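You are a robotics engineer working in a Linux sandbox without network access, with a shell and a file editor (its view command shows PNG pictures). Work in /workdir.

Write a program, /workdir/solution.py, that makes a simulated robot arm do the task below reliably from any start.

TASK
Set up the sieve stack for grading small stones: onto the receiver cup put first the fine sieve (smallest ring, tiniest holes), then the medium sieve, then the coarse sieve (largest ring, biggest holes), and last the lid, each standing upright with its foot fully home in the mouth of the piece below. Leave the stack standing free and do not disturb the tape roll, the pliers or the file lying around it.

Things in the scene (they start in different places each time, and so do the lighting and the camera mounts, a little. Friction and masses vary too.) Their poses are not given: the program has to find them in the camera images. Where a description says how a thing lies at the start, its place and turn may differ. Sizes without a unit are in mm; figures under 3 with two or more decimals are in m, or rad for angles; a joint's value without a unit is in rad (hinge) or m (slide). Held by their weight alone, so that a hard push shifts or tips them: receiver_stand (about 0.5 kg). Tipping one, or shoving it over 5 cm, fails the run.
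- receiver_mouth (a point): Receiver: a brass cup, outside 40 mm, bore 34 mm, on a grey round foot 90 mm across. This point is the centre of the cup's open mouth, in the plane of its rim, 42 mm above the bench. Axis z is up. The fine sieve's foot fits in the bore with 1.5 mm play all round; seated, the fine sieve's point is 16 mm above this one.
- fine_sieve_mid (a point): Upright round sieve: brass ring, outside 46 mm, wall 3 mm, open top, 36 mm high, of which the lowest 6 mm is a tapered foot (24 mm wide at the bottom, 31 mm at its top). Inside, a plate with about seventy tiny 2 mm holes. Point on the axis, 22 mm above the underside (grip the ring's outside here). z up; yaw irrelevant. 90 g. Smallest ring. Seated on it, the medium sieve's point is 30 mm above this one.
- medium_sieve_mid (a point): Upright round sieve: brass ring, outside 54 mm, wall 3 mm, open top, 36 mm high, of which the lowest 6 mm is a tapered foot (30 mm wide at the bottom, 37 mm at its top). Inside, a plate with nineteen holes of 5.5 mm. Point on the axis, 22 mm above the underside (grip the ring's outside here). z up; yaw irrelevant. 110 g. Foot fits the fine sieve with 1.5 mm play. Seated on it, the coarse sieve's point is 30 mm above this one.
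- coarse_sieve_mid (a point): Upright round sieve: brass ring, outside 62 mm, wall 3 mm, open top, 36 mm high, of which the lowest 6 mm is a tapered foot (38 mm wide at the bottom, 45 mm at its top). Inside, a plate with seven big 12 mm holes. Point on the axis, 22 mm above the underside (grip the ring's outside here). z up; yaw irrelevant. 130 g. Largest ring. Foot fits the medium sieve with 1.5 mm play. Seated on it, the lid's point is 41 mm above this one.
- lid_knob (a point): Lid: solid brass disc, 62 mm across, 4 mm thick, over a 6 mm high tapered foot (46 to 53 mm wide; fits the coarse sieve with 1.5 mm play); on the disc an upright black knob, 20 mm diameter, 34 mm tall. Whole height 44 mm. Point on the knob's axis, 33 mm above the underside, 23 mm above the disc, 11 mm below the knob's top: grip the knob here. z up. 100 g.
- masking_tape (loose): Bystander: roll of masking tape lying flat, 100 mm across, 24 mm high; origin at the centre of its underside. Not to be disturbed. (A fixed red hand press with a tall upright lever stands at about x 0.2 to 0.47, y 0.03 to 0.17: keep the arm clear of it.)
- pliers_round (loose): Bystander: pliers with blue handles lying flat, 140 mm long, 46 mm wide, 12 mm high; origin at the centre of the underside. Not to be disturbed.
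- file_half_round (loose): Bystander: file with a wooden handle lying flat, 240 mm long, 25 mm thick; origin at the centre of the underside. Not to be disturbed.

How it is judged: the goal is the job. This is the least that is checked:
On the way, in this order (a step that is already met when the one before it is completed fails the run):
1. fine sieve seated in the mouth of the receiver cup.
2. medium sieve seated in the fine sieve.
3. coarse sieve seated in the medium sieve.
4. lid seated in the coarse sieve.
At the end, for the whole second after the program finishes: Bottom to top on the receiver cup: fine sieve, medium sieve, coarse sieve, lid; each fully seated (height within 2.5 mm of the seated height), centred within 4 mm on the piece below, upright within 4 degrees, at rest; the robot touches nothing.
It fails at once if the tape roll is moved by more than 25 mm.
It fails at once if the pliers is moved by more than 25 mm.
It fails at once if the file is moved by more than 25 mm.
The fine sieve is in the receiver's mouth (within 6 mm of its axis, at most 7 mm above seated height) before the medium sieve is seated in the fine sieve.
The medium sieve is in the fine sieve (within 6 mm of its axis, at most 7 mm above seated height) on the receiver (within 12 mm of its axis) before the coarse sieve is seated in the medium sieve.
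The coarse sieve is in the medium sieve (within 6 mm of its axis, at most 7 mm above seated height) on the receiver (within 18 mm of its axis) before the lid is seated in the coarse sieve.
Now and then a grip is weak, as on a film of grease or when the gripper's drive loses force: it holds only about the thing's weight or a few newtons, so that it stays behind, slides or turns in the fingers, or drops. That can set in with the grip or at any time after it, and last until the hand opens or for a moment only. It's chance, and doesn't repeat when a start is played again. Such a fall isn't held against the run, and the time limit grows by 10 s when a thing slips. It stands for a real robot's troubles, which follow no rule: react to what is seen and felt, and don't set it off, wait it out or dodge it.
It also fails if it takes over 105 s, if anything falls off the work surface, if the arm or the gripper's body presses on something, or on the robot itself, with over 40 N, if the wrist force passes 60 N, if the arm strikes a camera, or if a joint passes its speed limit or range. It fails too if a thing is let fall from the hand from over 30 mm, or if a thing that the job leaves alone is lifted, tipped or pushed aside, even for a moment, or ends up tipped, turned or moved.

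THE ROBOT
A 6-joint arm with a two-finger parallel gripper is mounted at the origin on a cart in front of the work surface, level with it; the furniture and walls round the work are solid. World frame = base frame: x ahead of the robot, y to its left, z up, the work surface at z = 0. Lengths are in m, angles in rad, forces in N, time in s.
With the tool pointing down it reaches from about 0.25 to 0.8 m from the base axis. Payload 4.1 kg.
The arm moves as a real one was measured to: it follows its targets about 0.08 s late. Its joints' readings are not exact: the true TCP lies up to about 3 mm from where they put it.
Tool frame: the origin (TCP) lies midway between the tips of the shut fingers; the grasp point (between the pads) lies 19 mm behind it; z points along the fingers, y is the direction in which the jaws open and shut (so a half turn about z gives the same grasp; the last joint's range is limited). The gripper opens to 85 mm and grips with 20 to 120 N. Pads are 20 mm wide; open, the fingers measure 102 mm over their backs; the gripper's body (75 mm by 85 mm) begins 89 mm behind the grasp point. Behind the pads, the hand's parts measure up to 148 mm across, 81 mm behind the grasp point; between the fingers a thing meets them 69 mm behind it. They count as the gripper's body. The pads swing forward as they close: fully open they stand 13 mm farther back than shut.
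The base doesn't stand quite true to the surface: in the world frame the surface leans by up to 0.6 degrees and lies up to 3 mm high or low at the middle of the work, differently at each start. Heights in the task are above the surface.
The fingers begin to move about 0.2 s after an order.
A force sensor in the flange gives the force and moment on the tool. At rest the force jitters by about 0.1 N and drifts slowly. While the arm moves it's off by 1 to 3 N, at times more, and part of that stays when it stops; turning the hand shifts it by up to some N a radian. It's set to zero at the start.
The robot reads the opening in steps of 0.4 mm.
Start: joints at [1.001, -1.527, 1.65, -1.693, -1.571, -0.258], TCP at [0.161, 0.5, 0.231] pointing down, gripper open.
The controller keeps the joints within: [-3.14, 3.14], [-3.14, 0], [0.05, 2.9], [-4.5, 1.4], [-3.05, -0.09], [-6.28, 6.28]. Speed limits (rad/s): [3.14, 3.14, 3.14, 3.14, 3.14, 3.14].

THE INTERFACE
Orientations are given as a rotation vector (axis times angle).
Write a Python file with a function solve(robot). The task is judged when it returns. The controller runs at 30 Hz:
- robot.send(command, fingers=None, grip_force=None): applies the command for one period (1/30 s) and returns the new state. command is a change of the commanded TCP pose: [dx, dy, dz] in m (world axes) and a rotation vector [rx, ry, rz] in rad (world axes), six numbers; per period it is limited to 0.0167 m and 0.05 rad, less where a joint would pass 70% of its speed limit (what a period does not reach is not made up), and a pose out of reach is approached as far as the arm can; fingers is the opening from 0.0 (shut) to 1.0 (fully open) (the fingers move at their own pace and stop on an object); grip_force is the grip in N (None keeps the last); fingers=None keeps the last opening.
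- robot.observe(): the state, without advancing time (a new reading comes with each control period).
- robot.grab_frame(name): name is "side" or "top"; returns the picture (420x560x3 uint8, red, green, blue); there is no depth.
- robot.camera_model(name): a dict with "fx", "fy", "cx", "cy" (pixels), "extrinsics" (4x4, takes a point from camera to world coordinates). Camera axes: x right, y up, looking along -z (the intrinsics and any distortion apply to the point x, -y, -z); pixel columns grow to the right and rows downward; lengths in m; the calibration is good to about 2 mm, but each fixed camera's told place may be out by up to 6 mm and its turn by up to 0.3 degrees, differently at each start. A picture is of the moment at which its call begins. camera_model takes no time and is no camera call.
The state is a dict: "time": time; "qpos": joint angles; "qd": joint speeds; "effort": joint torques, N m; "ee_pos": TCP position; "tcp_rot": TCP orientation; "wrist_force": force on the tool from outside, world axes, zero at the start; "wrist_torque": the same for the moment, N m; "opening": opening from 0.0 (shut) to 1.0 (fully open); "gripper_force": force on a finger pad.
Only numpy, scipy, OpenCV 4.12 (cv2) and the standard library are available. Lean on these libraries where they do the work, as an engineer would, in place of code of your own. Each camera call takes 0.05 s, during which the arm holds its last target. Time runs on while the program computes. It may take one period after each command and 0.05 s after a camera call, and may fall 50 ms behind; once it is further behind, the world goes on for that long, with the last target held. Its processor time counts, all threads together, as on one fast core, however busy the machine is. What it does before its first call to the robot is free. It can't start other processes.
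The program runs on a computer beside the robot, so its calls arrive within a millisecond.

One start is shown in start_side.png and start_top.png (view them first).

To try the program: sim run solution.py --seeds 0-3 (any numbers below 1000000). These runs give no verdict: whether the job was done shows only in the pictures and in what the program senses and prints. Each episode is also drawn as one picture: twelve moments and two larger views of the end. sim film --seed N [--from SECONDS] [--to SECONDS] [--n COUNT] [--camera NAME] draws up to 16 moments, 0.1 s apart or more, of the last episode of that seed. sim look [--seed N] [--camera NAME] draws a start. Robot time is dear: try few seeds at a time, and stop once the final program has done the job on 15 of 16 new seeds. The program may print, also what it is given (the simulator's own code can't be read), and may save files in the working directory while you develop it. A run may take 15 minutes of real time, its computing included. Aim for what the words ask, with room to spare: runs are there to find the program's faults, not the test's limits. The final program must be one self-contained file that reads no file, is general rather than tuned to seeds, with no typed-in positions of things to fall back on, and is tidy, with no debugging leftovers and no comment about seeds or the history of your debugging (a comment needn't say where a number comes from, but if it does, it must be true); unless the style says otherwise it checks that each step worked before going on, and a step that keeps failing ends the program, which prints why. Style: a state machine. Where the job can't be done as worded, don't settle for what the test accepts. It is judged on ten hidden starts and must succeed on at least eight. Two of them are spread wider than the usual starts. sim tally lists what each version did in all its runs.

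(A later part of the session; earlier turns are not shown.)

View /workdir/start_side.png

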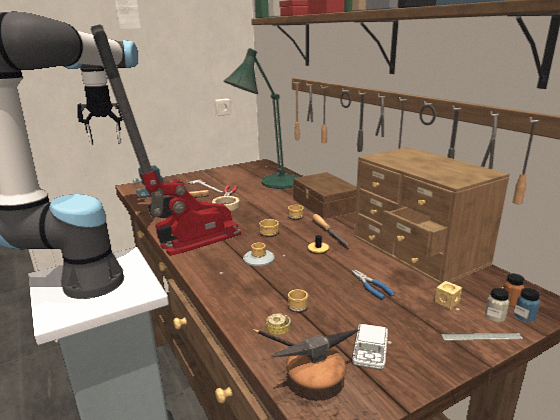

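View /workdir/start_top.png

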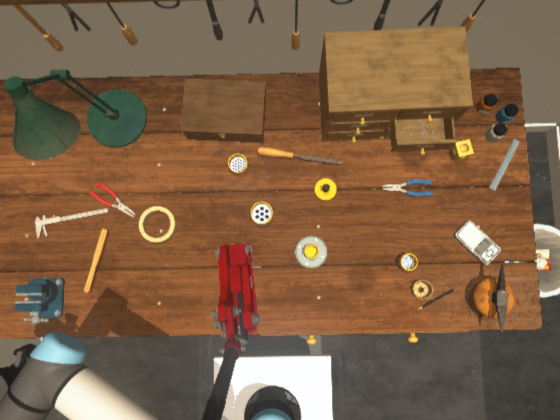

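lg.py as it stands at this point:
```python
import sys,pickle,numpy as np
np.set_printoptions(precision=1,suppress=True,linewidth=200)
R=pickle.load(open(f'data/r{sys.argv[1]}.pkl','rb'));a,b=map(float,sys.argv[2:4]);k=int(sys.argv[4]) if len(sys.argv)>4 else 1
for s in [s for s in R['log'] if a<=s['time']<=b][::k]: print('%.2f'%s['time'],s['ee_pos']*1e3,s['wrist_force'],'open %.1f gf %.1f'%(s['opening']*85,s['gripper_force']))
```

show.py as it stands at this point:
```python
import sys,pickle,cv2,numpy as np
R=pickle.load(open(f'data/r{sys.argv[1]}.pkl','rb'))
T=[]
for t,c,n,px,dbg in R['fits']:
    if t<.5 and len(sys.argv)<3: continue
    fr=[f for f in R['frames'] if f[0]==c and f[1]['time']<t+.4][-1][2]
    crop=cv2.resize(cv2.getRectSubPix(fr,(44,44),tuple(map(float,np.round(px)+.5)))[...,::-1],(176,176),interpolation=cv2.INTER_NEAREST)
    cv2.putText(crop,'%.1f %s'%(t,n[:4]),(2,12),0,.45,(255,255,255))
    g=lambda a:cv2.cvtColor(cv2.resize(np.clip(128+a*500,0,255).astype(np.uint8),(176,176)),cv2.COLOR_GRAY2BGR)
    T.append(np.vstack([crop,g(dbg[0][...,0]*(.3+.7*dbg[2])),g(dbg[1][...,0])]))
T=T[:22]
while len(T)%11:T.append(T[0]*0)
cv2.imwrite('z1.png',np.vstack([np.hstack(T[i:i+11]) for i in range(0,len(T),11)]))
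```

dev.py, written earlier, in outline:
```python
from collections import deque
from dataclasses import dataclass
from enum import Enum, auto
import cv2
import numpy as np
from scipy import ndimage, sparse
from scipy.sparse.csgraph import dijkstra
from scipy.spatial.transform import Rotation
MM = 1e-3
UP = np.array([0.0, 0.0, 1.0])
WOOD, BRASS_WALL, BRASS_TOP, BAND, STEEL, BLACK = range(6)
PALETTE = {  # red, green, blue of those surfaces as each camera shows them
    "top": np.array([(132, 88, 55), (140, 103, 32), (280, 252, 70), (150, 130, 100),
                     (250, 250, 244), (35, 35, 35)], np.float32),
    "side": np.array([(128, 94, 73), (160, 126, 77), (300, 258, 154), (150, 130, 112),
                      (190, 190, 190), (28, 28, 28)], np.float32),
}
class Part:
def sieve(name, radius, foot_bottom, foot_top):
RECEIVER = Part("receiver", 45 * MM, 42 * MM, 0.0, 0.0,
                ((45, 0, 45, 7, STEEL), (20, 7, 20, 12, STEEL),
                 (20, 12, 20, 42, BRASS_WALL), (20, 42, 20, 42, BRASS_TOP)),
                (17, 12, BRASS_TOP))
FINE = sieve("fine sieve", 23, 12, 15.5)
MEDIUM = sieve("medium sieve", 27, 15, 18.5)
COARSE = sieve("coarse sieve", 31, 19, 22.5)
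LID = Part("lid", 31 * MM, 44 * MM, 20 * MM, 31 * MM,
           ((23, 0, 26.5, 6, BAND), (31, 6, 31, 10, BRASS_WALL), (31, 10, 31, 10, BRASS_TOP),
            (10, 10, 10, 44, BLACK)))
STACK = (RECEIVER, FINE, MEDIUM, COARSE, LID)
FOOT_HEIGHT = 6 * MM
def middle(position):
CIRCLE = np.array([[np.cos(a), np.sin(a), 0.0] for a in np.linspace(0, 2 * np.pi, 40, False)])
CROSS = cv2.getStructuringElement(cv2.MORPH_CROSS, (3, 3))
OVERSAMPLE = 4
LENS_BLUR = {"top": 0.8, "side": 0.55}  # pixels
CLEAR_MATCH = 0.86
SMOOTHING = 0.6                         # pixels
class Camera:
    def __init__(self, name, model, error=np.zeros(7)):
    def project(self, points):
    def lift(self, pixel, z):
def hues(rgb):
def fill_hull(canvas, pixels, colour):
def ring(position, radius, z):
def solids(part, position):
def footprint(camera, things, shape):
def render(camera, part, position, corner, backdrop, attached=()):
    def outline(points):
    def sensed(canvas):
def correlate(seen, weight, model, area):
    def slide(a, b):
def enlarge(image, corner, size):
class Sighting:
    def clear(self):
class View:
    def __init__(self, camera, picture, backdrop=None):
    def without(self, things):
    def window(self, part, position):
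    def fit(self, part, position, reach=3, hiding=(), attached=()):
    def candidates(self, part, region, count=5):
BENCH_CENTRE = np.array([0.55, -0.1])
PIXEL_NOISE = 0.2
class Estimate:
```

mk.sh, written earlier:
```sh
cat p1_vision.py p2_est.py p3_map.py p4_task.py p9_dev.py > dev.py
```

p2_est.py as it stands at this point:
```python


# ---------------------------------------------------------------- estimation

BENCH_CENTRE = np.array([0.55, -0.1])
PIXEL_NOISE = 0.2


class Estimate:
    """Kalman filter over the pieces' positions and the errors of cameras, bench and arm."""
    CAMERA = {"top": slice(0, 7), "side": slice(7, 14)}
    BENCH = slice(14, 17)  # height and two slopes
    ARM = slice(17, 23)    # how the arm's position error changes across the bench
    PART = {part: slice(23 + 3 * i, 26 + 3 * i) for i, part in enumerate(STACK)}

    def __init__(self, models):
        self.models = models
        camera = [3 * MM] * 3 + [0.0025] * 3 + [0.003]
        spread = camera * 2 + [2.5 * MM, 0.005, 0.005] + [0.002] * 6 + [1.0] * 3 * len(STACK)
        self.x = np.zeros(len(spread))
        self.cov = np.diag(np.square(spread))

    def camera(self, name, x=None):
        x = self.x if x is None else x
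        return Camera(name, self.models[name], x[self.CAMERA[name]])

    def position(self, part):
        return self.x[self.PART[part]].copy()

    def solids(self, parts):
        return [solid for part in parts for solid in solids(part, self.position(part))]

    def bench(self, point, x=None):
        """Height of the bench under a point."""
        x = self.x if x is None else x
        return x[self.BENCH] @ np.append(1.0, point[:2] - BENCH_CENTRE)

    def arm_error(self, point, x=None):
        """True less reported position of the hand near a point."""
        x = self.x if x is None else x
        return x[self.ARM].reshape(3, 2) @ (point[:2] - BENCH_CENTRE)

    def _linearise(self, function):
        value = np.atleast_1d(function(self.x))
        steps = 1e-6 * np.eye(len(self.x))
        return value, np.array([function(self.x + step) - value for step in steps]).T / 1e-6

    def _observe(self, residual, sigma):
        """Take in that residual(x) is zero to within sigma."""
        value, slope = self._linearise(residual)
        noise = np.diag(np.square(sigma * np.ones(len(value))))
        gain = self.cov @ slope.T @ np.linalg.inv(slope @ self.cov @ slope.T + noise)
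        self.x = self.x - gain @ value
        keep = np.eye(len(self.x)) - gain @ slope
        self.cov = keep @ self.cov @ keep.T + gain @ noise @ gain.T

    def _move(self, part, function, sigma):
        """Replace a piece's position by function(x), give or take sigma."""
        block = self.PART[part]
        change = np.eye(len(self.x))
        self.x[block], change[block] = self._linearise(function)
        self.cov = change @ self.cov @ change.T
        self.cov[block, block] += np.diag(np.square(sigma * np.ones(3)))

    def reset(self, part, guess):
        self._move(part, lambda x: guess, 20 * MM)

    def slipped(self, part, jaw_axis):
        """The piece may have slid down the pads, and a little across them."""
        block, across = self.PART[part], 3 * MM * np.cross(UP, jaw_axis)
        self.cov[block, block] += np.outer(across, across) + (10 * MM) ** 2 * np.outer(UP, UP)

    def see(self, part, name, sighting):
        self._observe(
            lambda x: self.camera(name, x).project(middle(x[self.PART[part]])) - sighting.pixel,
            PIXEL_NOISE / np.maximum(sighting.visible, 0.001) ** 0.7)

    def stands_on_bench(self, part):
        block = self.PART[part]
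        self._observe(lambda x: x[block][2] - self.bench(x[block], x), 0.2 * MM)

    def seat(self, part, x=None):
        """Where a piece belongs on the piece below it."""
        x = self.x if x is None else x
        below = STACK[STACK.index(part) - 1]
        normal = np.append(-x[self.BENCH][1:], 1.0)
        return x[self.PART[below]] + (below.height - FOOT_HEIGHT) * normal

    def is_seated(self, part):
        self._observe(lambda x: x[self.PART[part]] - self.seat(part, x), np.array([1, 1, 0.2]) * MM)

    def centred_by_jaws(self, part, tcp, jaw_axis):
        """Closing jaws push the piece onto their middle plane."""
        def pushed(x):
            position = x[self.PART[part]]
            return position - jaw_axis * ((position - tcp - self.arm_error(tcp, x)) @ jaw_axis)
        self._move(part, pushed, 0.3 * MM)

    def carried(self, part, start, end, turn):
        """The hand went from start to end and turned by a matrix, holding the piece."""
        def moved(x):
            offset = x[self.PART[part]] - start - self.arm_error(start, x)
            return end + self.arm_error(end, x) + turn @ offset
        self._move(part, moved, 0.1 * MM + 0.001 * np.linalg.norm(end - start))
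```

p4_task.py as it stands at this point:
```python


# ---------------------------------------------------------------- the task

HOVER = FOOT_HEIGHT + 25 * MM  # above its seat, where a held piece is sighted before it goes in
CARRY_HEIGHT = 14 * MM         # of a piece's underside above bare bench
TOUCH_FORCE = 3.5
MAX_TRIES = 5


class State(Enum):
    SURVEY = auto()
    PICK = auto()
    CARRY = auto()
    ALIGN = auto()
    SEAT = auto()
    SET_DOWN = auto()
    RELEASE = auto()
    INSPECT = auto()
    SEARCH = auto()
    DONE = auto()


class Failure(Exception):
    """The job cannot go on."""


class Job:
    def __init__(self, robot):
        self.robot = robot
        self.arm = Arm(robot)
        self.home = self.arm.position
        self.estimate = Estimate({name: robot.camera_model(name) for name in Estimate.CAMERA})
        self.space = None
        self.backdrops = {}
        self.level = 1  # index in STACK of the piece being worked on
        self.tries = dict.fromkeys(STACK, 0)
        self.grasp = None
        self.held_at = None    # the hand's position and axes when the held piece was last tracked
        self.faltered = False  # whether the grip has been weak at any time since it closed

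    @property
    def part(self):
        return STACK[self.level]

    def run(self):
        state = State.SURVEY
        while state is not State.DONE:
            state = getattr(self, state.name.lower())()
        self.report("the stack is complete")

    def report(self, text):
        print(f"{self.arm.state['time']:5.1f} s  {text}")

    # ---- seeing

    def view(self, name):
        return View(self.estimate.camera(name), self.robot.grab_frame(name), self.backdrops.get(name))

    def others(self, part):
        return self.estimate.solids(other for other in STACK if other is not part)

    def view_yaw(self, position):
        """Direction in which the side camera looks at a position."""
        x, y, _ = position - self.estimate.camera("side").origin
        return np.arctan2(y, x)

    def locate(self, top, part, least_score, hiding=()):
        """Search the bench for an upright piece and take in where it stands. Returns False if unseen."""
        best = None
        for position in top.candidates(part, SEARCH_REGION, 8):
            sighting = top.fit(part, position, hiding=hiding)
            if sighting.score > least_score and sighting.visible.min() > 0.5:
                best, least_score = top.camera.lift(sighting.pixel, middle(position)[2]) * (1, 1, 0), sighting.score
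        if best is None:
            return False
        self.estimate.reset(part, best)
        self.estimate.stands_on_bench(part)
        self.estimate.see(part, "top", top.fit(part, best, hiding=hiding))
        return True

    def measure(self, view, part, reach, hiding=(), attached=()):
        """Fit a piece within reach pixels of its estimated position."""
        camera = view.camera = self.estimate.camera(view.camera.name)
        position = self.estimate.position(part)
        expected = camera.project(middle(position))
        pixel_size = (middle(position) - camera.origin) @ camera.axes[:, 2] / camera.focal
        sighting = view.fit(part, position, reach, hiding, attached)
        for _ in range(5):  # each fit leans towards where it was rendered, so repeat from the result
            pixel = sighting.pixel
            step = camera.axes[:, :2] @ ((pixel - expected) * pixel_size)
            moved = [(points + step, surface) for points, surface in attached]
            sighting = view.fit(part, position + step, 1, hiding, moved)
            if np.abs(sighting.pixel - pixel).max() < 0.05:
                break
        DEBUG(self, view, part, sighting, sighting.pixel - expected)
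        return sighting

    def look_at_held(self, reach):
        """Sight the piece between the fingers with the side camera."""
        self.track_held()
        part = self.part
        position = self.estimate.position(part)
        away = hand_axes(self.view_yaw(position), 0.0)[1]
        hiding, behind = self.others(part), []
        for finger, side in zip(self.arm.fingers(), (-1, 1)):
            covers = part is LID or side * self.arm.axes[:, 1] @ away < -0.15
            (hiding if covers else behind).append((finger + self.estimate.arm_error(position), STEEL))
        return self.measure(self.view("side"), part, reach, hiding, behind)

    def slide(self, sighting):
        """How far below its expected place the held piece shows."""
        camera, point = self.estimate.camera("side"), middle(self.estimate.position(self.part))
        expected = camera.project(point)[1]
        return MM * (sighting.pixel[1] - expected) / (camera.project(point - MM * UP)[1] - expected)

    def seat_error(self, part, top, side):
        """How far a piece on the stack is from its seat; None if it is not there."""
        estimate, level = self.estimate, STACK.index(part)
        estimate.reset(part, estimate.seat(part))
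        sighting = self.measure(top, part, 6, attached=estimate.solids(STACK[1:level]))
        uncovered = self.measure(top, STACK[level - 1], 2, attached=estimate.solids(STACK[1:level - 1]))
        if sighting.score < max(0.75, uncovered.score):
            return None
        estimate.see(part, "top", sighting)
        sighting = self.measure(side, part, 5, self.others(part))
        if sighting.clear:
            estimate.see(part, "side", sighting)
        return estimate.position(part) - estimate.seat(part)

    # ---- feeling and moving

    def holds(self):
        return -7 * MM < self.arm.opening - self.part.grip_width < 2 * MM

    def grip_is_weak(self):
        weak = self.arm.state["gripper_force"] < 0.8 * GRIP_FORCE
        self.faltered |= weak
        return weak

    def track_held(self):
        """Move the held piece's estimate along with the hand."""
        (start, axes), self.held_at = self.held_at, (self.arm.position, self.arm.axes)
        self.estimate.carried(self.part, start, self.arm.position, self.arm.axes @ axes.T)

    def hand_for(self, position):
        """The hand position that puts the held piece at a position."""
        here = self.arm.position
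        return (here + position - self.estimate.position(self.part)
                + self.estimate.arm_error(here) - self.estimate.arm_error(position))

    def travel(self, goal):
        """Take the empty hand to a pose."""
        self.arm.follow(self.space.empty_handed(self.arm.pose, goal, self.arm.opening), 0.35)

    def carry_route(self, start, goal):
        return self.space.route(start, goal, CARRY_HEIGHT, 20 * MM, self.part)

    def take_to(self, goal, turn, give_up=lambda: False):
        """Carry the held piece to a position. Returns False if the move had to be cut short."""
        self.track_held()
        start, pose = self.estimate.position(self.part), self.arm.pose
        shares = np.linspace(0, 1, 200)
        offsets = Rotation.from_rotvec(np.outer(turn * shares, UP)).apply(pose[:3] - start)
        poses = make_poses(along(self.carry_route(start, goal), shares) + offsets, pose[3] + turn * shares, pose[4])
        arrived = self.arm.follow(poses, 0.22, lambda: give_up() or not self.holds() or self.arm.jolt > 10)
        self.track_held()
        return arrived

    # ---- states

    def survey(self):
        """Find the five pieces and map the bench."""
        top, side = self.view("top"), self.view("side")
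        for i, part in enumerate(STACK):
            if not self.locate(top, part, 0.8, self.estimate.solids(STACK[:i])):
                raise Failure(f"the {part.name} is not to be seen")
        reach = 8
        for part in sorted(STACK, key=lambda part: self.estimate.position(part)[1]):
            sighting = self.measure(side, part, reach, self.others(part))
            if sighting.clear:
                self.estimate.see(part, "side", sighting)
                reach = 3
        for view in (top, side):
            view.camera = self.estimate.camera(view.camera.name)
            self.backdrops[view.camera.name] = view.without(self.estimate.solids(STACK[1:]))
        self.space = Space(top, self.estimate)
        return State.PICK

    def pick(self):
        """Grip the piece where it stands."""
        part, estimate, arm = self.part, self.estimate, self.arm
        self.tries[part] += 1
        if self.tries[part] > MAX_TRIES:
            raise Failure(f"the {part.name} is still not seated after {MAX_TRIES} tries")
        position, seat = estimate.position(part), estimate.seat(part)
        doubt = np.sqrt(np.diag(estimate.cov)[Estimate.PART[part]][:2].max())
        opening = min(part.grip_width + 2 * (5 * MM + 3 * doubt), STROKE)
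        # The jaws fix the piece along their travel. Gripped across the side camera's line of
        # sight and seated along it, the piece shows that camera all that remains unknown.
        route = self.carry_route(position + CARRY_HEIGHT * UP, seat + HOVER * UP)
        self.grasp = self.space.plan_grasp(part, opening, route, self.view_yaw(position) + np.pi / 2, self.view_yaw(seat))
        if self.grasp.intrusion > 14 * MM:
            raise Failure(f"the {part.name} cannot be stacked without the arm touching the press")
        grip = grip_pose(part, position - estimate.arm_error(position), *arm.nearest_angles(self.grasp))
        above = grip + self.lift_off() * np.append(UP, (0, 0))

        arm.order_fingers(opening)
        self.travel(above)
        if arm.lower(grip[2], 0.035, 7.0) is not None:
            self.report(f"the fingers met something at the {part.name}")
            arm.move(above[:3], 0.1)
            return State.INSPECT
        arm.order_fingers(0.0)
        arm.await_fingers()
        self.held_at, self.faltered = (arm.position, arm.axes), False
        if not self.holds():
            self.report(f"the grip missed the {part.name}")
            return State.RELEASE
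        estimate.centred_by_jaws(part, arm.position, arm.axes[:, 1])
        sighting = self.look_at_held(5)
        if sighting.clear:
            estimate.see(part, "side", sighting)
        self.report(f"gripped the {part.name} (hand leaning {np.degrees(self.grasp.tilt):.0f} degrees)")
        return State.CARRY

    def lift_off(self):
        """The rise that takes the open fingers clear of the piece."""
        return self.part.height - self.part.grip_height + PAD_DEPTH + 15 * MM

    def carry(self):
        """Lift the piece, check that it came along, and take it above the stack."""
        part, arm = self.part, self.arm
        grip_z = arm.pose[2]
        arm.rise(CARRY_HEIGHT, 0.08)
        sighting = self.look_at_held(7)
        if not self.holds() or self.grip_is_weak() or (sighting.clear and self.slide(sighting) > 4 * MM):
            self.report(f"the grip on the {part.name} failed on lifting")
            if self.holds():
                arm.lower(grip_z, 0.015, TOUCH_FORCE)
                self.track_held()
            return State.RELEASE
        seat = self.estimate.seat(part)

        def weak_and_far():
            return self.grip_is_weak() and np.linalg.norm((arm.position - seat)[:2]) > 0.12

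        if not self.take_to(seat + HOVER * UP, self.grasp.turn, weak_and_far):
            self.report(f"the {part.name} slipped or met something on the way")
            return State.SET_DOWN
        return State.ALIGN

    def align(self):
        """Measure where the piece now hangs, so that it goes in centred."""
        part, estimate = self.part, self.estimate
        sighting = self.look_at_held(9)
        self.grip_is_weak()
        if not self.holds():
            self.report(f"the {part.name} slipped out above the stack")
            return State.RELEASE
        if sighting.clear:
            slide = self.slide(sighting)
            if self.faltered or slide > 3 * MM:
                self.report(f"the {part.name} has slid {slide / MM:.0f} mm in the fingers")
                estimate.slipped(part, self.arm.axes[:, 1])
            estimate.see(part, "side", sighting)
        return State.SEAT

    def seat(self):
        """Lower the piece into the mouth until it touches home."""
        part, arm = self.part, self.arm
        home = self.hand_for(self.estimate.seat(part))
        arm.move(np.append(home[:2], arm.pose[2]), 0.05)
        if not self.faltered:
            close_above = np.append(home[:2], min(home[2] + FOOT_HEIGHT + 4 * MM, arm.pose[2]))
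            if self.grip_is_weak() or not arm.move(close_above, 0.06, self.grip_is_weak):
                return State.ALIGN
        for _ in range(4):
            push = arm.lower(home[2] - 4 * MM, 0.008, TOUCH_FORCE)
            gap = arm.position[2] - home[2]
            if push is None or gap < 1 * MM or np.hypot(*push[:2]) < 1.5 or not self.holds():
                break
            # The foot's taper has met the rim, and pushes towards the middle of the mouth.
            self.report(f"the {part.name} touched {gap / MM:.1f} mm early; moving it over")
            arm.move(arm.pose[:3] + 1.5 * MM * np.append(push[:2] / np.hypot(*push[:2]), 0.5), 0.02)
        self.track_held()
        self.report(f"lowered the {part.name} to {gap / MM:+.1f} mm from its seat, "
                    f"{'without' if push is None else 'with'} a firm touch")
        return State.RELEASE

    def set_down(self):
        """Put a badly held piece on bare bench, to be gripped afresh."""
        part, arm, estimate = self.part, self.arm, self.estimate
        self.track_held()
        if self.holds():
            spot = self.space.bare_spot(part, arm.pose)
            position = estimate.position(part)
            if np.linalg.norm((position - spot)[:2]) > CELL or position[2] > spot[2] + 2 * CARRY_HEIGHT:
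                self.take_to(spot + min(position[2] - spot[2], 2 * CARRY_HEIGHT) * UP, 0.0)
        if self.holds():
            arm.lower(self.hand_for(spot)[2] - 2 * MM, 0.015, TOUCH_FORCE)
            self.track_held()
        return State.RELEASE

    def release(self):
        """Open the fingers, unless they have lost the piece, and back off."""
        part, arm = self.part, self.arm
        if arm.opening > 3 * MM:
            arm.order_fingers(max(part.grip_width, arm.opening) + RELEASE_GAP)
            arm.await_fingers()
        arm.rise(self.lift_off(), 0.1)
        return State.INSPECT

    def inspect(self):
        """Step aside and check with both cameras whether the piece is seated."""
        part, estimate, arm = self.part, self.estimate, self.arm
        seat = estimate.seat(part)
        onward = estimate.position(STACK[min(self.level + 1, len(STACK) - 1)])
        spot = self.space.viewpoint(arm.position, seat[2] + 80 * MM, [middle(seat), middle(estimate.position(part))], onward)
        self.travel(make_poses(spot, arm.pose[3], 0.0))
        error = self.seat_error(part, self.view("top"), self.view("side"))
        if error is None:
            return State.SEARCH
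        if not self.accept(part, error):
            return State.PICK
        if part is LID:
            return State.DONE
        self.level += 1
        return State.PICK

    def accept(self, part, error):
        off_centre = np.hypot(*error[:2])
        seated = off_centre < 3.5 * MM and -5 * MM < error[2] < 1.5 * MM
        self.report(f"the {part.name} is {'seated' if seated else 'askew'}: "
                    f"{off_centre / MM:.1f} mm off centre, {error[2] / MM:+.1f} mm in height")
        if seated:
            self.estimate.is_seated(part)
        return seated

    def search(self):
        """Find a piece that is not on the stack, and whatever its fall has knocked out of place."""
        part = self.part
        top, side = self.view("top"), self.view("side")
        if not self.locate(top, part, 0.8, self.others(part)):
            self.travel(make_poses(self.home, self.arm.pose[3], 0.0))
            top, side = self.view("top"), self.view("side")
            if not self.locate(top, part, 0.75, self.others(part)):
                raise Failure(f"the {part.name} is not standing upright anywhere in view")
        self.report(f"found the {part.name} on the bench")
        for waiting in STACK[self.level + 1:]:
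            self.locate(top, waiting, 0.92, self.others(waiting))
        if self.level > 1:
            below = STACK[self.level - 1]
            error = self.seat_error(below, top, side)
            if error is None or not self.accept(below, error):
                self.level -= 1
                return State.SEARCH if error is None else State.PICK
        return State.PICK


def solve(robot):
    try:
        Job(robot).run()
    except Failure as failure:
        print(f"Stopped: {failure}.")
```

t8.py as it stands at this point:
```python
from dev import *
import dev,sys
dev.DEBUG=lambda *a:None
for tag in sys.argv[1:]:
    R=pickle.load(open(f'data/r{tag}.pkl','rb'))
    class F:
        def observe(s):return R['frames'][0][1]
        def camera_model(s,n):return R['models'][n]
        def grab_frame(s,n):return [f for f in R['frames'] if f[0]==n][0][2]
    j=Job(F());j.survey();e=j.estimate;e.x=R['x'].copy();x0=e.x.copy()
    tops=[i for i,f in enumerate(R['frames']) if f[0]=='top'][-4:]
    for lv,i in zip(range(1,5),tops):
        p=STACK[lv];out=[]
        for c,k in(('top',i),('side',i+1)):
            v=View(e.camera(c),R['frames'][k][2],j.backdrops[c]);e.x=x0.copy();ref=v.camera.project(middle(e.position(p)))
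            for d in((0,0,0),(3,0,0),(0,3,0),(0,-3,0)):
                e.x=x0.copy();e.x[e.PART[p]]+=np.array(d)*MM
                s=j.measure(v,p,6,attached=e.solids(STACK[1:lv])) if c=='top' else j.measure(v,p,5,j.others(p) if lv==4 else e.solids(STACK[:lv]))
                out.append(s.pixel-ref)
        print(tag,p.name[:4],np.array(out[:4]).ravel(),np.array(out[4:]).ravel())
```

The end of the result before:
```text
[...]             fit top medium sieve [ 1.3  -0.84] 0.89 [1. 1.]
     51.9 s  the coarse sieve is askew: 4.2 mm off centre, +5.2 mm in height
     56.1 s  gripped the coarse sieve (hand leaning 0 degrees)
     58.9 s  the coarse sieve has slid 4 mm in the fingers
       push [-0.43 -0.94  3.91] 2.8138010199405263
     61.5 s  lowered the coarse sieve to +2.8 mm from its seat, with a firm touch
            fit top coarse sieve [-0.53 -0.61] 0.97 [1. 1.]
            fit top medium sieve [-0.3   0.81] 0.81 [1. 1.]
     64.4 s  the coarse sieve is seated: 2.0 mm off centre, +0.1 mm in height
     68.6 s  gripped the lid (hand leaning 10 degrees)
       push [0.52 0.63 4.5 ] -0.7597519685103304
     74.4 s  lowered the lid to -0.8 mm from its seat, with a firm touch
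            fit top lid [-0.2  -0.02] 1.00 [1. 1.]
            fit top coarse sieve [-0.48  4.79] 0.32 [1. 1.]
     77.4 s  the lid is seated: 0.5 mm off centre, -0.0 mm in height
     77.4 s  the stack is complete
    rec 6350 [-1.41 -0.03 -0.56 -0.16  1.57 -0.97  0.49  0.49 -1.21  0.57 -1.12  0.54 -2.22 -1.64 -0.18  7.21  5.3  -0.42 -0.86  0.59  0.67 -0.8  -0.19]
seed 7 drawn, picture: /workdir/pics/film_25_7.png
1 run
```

```bash
cd /workdir; sed -n 4,30p i1.txt; python3 lg.py 21997 18.4 23.8 5; python3 show.py 21997
```

View /workdir/z1.png

```text
            fit side medium sieve [2.13 0.04] 0.99 [0.98 1.  ]
            fit side lid [0.03 0.09] 0.97 [0.96 0.98]
            fit side receiver [-0.16 -0.77] 0.99 [1. 1.]
            fit side coarse sieve [-0.34  0.16] 0.99 [1. 1.]
            fit side fine sieve [-0.73  0.28] 0.99 [1. 1.]
            fit side fine sieve [-0.37  0.28] 0.98 [1. 1.]
      5.8 s  gripped the fine sieve (hand leaning 0 degrees)
            fit side fine sieve [-0.1   0.04] 0.99 [1. 1.]
            fit side fine sieve [0.49 0.25] 0.98 [0.87 0.19]
       push [-2.98  0.91  8.06] -0.2572699838930756
     11.7 s  lowered the fine sieve to -0.3 mm from its seat, with a firm touch
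            fit top fine sieve [-0.17 -1.3 ] 0.99 [1. 1.]
            fit top receiver [-6.75 -7.  ] 0.57 [1. 1.]
            fit side fine sieve [0.12 0.23] 0.99 [0.84 0.4 ]
     14.8 s  the fine sieve is askew: 3.6 mm off centre, -0.6 mm in height
            fit side fine sieve [0.06 0.05] 0.98 [0.71 0.39]
     18.9 s  gripped the fine sieve (hand leaning 0 degrees)
            fit side fine sieve [-0.12  0.01] 0.99 [0.79 0.39]
            fit side fine sieve [0.25 0.05] 0.98 [0.87 0.19]
       push [-0.02  0.33  3.64] 7.966785423991089
     23.4 s  lowered the fine sieve to +8.0 mm from its seat, with a firm touch
            fit top fine sieve [ 0.07 -0.74] 0.99 [1. 1.]
            fit top receiver [-6.25 -7.  ] 0.57 [1. 1.]
            fit side fine sieve [0.22 0.17] 0.99 [0.84 0.39]
     26.4 s  the fine sieve is seated: 2.2 mm off centre, -0.5 mm in height
            fit side medium sieve [0.71 0.05] 0.98 [0.77 0.91]
     31.2 s  gripped the medium sieve (hand leaning 20 degrees)
18.42 [ 450.6 -134.8   44. ] [0.  1.9 0. ] open 63.4 gf 0.0
18.58 [ 450.6 -134.8   44. ] [0.3 2.  0.1] open 63.4 gf 0.0
18.75 [ 451.  -135.    44.5] [-1.6  2.7  8. ] open 44.2 gf 39.6
18.97 [ 450.9 -135.    44.5] [-1.   2.7  7.6] open 44.2 gf 39.7
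19.13 [ 450.4 -134.7   46.4] [-0.6  2.8 -2.5] open 43.8 gf 40.8
19.30 [ 450.6 -134.8   55.5] [ 0.5  1.9 -0.9] open 43.8 gf 40.8
19.47 [ 450.6 -134.8   58. ] [-0.6  2.4 -0.9] open 43.8 gf 40.8
19.68 [ 450.5 -134.7   58. ] [-0.4  2.4 -0.7] open 43.8 gf 40.8
19.85 [ 450.5 -134.7   58.2] [-0.9  1.9 -1.4] open 43.8 gf 40.8
20.02 [ 450.5 -134.7   60.2] [ 0.3  2.6 -2. ] open 43.8 gf 40.8
20.18 [ 450.6 -134.8   63.1] [ 0.1  3.7 -0.7] open 43.8 gf 40.8
20.35 [ 450.6 -134.8   66.1] [-0.8  5.2 -0.5] open 43.8 gf 40.8
20.52 [ 450.6 -134.8   69.1] [ 0.2  5.7 -0.9] open 43.8 gf 40.8
20.68 [ 450.6 -134.9   72.1] [ 0.2  5.9 -0.6] open 43.8 gf 40.8
20.85 [ 450.5 -134.9   75.1] [ 1.1  6.  -0.9] open 43.8 gf 40.8
21.02 [ 448.7 -134.9   76.1] [ 1.7  7.4 -1.3] open 43.8 gf 40.8
21.18 [ 447.2 -135.    76.1] [ 2.6  7.8 -0.8] open 43.8 gf 40.8
21.35 [ 447.  -135.    76.1] [ 2.8  7.4 -1. ] open 43.8 gf 40.8
21.57 [ 447.  -135.    76.1] [ 2.7  7.7 -0.9] open 43.8 gf 40.8
21.73 [ 446.8 -134.5   76.1] [ 2.9  7.7 -0.9] open 43.8 gf 40.8
21.90 [ 446.8 -134.3   76.1] [ 3.1  7.8 -0.5] open 43.8 gf 40.8
22.07 [ 446.8 -134.3   75.9] [ 3.   7.7 -0.1] open 43.8 gf 40.8
22.23 [ 446.8 -134.3   71.2] [ 3.2  8.4 -1. ] open 43.8 gf 40.8
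22.40 [ 446.8 -134.3   61.9] [ 3.5  7.9 -0.2] open 43.8 gf 40.8
22.57 [ 446.7 -134.3   55.6] [ 2.9  7.7 -1.6] open 43.8 gf 40.8
22.73 [ 446.7 -134.3   55.1] [ 2.8  7.6 -0.8] open 43.8 gf 40.8
22.90 [ 446.8 -134.3   55.1] [ 2.7  7.9 -0.9] open 43.8 gf 40.8
23.07 [ 446.8 -134.3   54.1] [3.1 7.  0.6] open 44.2 gf 8.4
23.23 [ 446.9 -134.4   53. ] [2.8 8.2 2.8] open 43.5 gf 21.4
23.40 [ 446.8 -134.3   53.2] [ 2.2  7.4 -0.5] open 43.5 gf 21.7
23.57 [ 446.7 -134.3   53.1] [ 2.3  7.5 -0.1] open 43.5 gf 21.7
23.73 [ 446.8 -134.3   53.2] [2.2 7.4 1.1] open 60.1 gf 0.0
```

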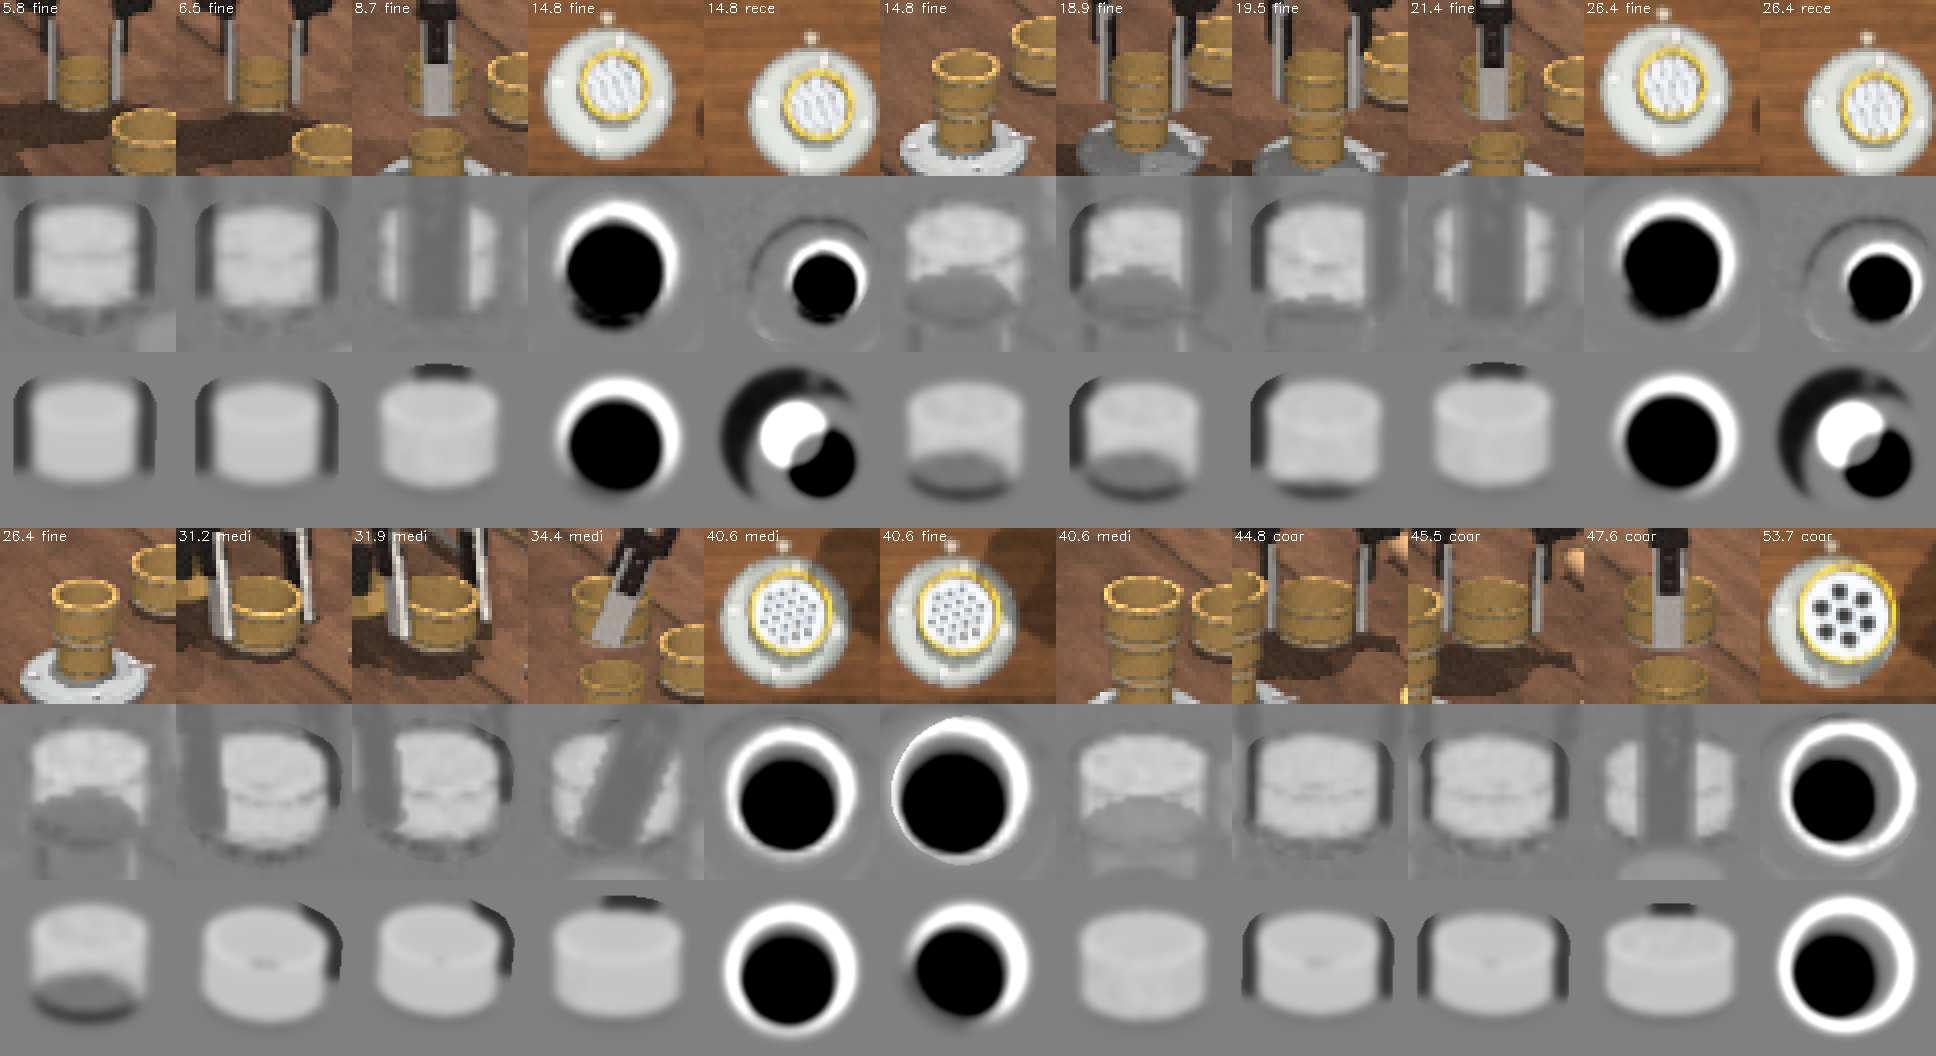

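```bash
cd /workdir; python3 - <<'E'
s=open('p2_est.py').read()
s=s.replace("    def see(self",'''    def jostled(self, parts):
        """A stack may have slid on the bench as a whole, and each piece within its play."""
        for axis in (0, 1):
            index = [self.PART[part].start + axis for part in parts]
            self.cov[np.ix_(index, index)] += (1.5 * MM) ** 2 + (0.5 * MM) ** 2 * np.eye(len(parts))

    def see(self''')
open('p2_est.py','w').write(s)
s=open('p4_task.py').read()
s=s.replace("view.without(self.estimate.solids(STACK[1:]))","view.without(self.estimate.solids(STACK))")
s=s.replace("""        sighting = self.measure(top, part, 6, attached=estimate.solids(STACK[1:level]))
        uncovered = self.measure(top, STACK[level - 1], 2, attached=estimate.solids(STACK[1:level - 1]))
""","""        stand = self.measure(top, RECEIVER, 4, self.others(RECEIVER))
        if stand.score > CLEAR_MATCH:
            estimate.jostled(STACK[:level + 1])
            estimate.see(RECEIVER, "top", stand)
        sighting = self.measure(top, part, 6, attached=estimate.solids(STACK[:level]))
        uncovered = self.measure(top, STACK[level - 1], 2, attached=estimate.solids(STACK[:level - 1]))
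""")
s=s.replace("            estimate.jostled(STACK[:level + 1])\n","").replace("        stand = self.measure(top","        estimate.jostled(STACK[:level])\n        stand = self.measure(top")
open('p4_task.py','w').write(s)
E
sh mk.sh; cat > t9.py <<'E'
from dev import *
import dev,sys
for tag in sys.argv[1:]:
    R=pickle.load(open(f'data/r{tag}.pkl','rb'))
    class F:
        def observe(s):return R['frames'][0][1]
        def camera_model(s,n):return R['models'][n]
        def grab_frame(s,n):return [f for f in R['frames'] if f[0]==n][0][2]
    D=dev.DEBUG;dev.DEBUG=lambda *a:None
    j=Job(F());j.survey();e=j.estimate;dev.DEBUG=D;print(tag)
    for i in [i for i,f in enumerate(R['frames']) if f[0]=='top'][1:]:
        p=j.part;old=e.position(p);err=j.seat_error(p,*[View(e.camera(c),R['frames'][k][2],j.backdrops[c]) for c,k in(('top',i),('side',i+1))])
        if err is None: print('absent');e.reset(p,old)
        elif j.accept(p,err): j.level=min(j.level+1,4)
E
python3 t9.py 21997 53978 30560 6350
```

```text
21997
        fit top receiver [-0.17 -0.87] 0.99 [0.24 0.24]
        fit top fine sieve [-0.19 -1.34] 0.98 [1. 1.]
        fit top receiver [-0.14  0.33] 0.51 [1. 1.]
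        fit side fine sieve [0.14 0.26] 0.99 [0.88 0.52]
  0.1 s  the fine sieve is seated: 2.5 mm off centre, -0.6 mm in height
        fit top receiver [0.02 0.04] 1.00 [0.23 0.23]
        fit top medium sieve [-1.75  2.1 ] 0.78 [1. 1.]
        fit top fine sieve [0.16 0.44] 0.97 [1. 1.]
absent
        fit top receiver [-0.03  0.11] 0.99 [0.23 0.23]
        fit top medium sieve [-0.99  0.52] 0.96 [1. 1.]
        fit top fine sieve [ 1.75 -2.26] 0.75 [1. 1.]
        fit side medium sieve [0.19 0.04] 0.99 [0.87 0.51]
  0.1 s  the medium sieve is seated: 2.6 mm off centre, -0.4 mm in height
        fit top receiver [-0.25  0.06] 0.95 [0.18 0.18]
        fit top coarse sieve [1.16 1.21] 0.96 [1. 1.]
        fit top medium sieve [-1.16  0.42] 0.75 [1. 1.]
        fit side coarse sieve [0.1  0.13] 0.99 [0.84 0.48]
  0.1 s  the coarse sieve is askew: 4.3 mm off centre, -0.4 mm in height
        fit top receiver [-0.16  0.07] 0.95 [0.19 0.18]
        fit top coarse sieve [1.25 1.18] 0.96 [1. 1.]
        fit top medium sieve [-1.09  0.36] 0.75 [1. 1.]
        fit side coarse sieve [0.04 0.12] 0.99 [0.85 0.48]
  0.1 s  the coarse sieve is askew: 4.4 mm off centre, -0.3 mm in height
        fit top receiver [-0.11  0.02] 0.94 [0.19 0.18]
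        fit top coarse sieve [1.33 1.15] 0.96 [1. 1.]
        fit top medium sieve [-1.02  0.34] 0.75 [1. 1.]
        fit side coarse sieve [0.06 0.11] 0.99 [0.85 0.48]
  0.1 s  the coarse sieve is askew: 4.5 mm off centre, -0.3 mm in height
        fit top receiver [-0.26  0.1 ] 0.90 [0.19 0.18]
        fit top coarse sieve [-11.  11.] 0.26 [1. 1.]
        fit top medium sieve [-0.41  0.6 ] -0.20 [1. 1.]
absent
53978
        fit top receiver [0.01 0.13] 0.99 [0.3  0.29]
        fit top fine sieve [-0.13 -0.04] 0.98 [1. 1.]
        fit top receiver [0.36 0.53] 0.54 [1. 1.]
        fit side fine sieve [-0.01 -0.  ] 0.99 [0.89 0.47]
  0.1 s  the fine sieve is seated: 0.5 mm off centre, +0.1 mm in height
        fit top receiver [0.19 0.21] 0.99 [0.26 0.25]
        fit top medium sieve [-0.43 -0.39] 0.98 [1. 1.]
        fit top fine sieve [-0.01  0.35] 0.58 [1. 1.]
        fit side medium sieve [0.01 0.08] 0.99 [0.65 0.41]
  0.1 s  the medium sieve is seated: 1.9 mm off centre, +0.0 mm in height
        fit top receiver [0.18 0.18] 0.99 [0.26 0.24]
        fit top coarse sieve [-0.39 -0.31] 0.98 [1. 1.]
        fit top medium sieve [-1.39 -4.54] 0.69 [1. 1.]
        fit side coarse sieve [-0.04  0.05] 0.99 [0.76 0.4 ]
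  0.1 s  the coarse sieve is seated: 1.6 mm off centre, +0.1 mm in height
        fit top receiver [0.21 0.15] 0.99 [0.26 0.25]
        fit top lid [-0.72 -0.4 ] 0.99 [1. 1.]
        fit top coarse sieve [-0.37 -0.13] 0.03 [1. 1.]
        fit side lid [0.17 0.05] 0.99 [0.49 0.24]
  0.1 s  the lid is seated: 2.4 mm off centre, +0.1 mm in height
30560
        fit top receiver [0.17 0.03] 0.99 [0.26 0.33]
        fit top fine sieve [-0.35  0.01] 0.95 [1. 1.]
        fit top receiver [-0.07 -0.18] 0.62 [1. 1.]
        fit side fine sieve [0.05 0.4 ] 0.98 [0.87 0.52]
  0.1 s  the fine sieve is seated: 1.4 mm off centre, -1.5 mm in height
        fit top receiver [ 0.2  -0.18] 1.00 [0.24 0.23]
        fit top medium sieve [-0.69 -0.25] 0.48 [1. 1.]
        fit top fine sieve [-0.19  0.07] 0.95 [1. 1.]
absent
        fit top receiver [ 0.08 -0.13] 1.00 [0.25 0.26]
        fit top medium sieve [-0.69 -0.18] 0.48 [1. 1.]
        fit top fine sieve [-0.23  0.13] 0.95 [1. 1.]
absent
        fit top receiver [ 0.05 -0.01] 0.99 [0.25 0.27]
        fit top medium sieve [-0.09  0.14] 0.94 [1. 1.]
        fit top fine sieve [ 1.06 -0.2 ] 0.56 [1. 1.]
        fit side medium sieve [-0.15  0.37] 0.98 [0.85 0.49]
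  0.1 s  the medium sieve is seated: 0.6 mm off centre, -1.3 mm in height
        fit top receiver [ 0.01 -0.09] 1.00 [0.23 0.21]
        fit top coarse sieve [-0.37  1.99] 0.57 [1. 1.]
        fit top medium sieve [-0.01 -0.01] 0.95 [1. 1.]
absent
        fit top receiver [-0.01 -0.05] 1.00 [0.22 0.23]
        fit top coarse sieve [-0.52  2.19] 0.57 [1. 1.]
        fit top medium sieve [-0.01  0.02] 0.94 [1. 1.]
absent
        fit top receiver [-0.01  0.05] 0.99 [0.23 0.24]
        fit top coarse sieve [0.38 0.47] 0.94 [1. 1.]
        fit top medium sieve [-2.84 -1.88] 0.69 [1. 1.]
        fit side coarse sieve [-0.12  0.24] 0.98 [0.86 0.52]
  0.1 s  the coarse sieve is seated: 1.4 mm off centre, -1.1 mm in height
        fit top receiver [-0.04 -0.  ] 0.99 [0.22 0.21]
        fit top lid [0.04 0.15] 0.99 [1. 1.]
        fit top coarse sieve [0.1  0.47] 0.04 [1. 1.]
        fit side lid [0.2  0.19] 0.97 [0.42 0.26]
  0.1 s  the lid is seated: 0.1 mm off centre, -0.9 mm in height
6350
        fit top receiver [0.03 0.07] 0.99 [0.24 0.31]
        fit top fine sieve [ 0.18 -0.22] 0.97 [1. 1.]
        fit top receiver [0.11 0.66] 0.52 [1. 1.]
        fit side fine sieve [ 0.12 -2.6 ] 0.98 [0.79 0.26]
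  0.1 s  the fine sieve is askew: 0.5 mm off centre, +8.3 mm in height
        fit top receiver [-0.07  0.3 ] 0.99 [0.25 0.34]
        fit top fine sieve [0.49 0.28] 0.98 [1. 1.]
        fit top receiver [-0.34  0.61] 0.50 [1. 1.]
        fit side fine sieve [-0.1  -0.45] 0.99 [0.85 0.25]
  0.1 s  the fine sieve is seated: 1.4 mm off centre, +1.5 mm in height
        fit top receiver [-0.29  0.25] 0.99 [0.23 0.23]
        fit top medium sieve [-0.03 -0.18] 0.97 [1. 1.]
        fit top fine sieve [-1.77 -0.22] 0.61 [1. 1.]
        fit side medium sieve [-0.01 -0.09] 0.99 [0.89 0.5 ]
  0.1 s  the medium sieve is seated: 0.7 mm off centre, +0.4 mm in height
        fit top receiver [-0.18  0.39] 0.97 [0.22 0.22]
        fit top coarse sieve [-1.13  0.86] 0.90 [1. 1.]
        fit top medium sieve [ 1.58 -0.52] 0.73 [1. 1.]
        fit side coarse sieve [-0.29 -1.69] 0.97 [0.93 0.54]
  0.1 s  the coarse sieve is askew: 4.0 mm off centre, +5.0 mm in height
        fit top receiver [-0.  0.] 0.99 [0.2  0.18]
        fit top coarse sieve [-0.37 -0.74] 0.96 [1. 1.]
        fit top medium sieve [ 2.98 -3.11] 0.66 [1. 1.]
        fit side coarse sieve [-0.13  0.05] 0.99 [0.9 0.5]
  0.1 s  the coarse sieve is seated: 2.0 mm off centre, +0.3 mm in height
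        fit top receiver [0.14 0.11] 0.99 [0.22 0.22]
        fit top lid [-0.15  0.04] 0.99 [1. 1.]
        fit top coarse sieve [-0.25  0.46] -0.00 [1. 1.]
        fit side lid [-0.09  0.03] 0.70 [0.39 0.27]
  0.1 s  the lid is seated: 0.5 mm off centre, -0.0 mm in height
```

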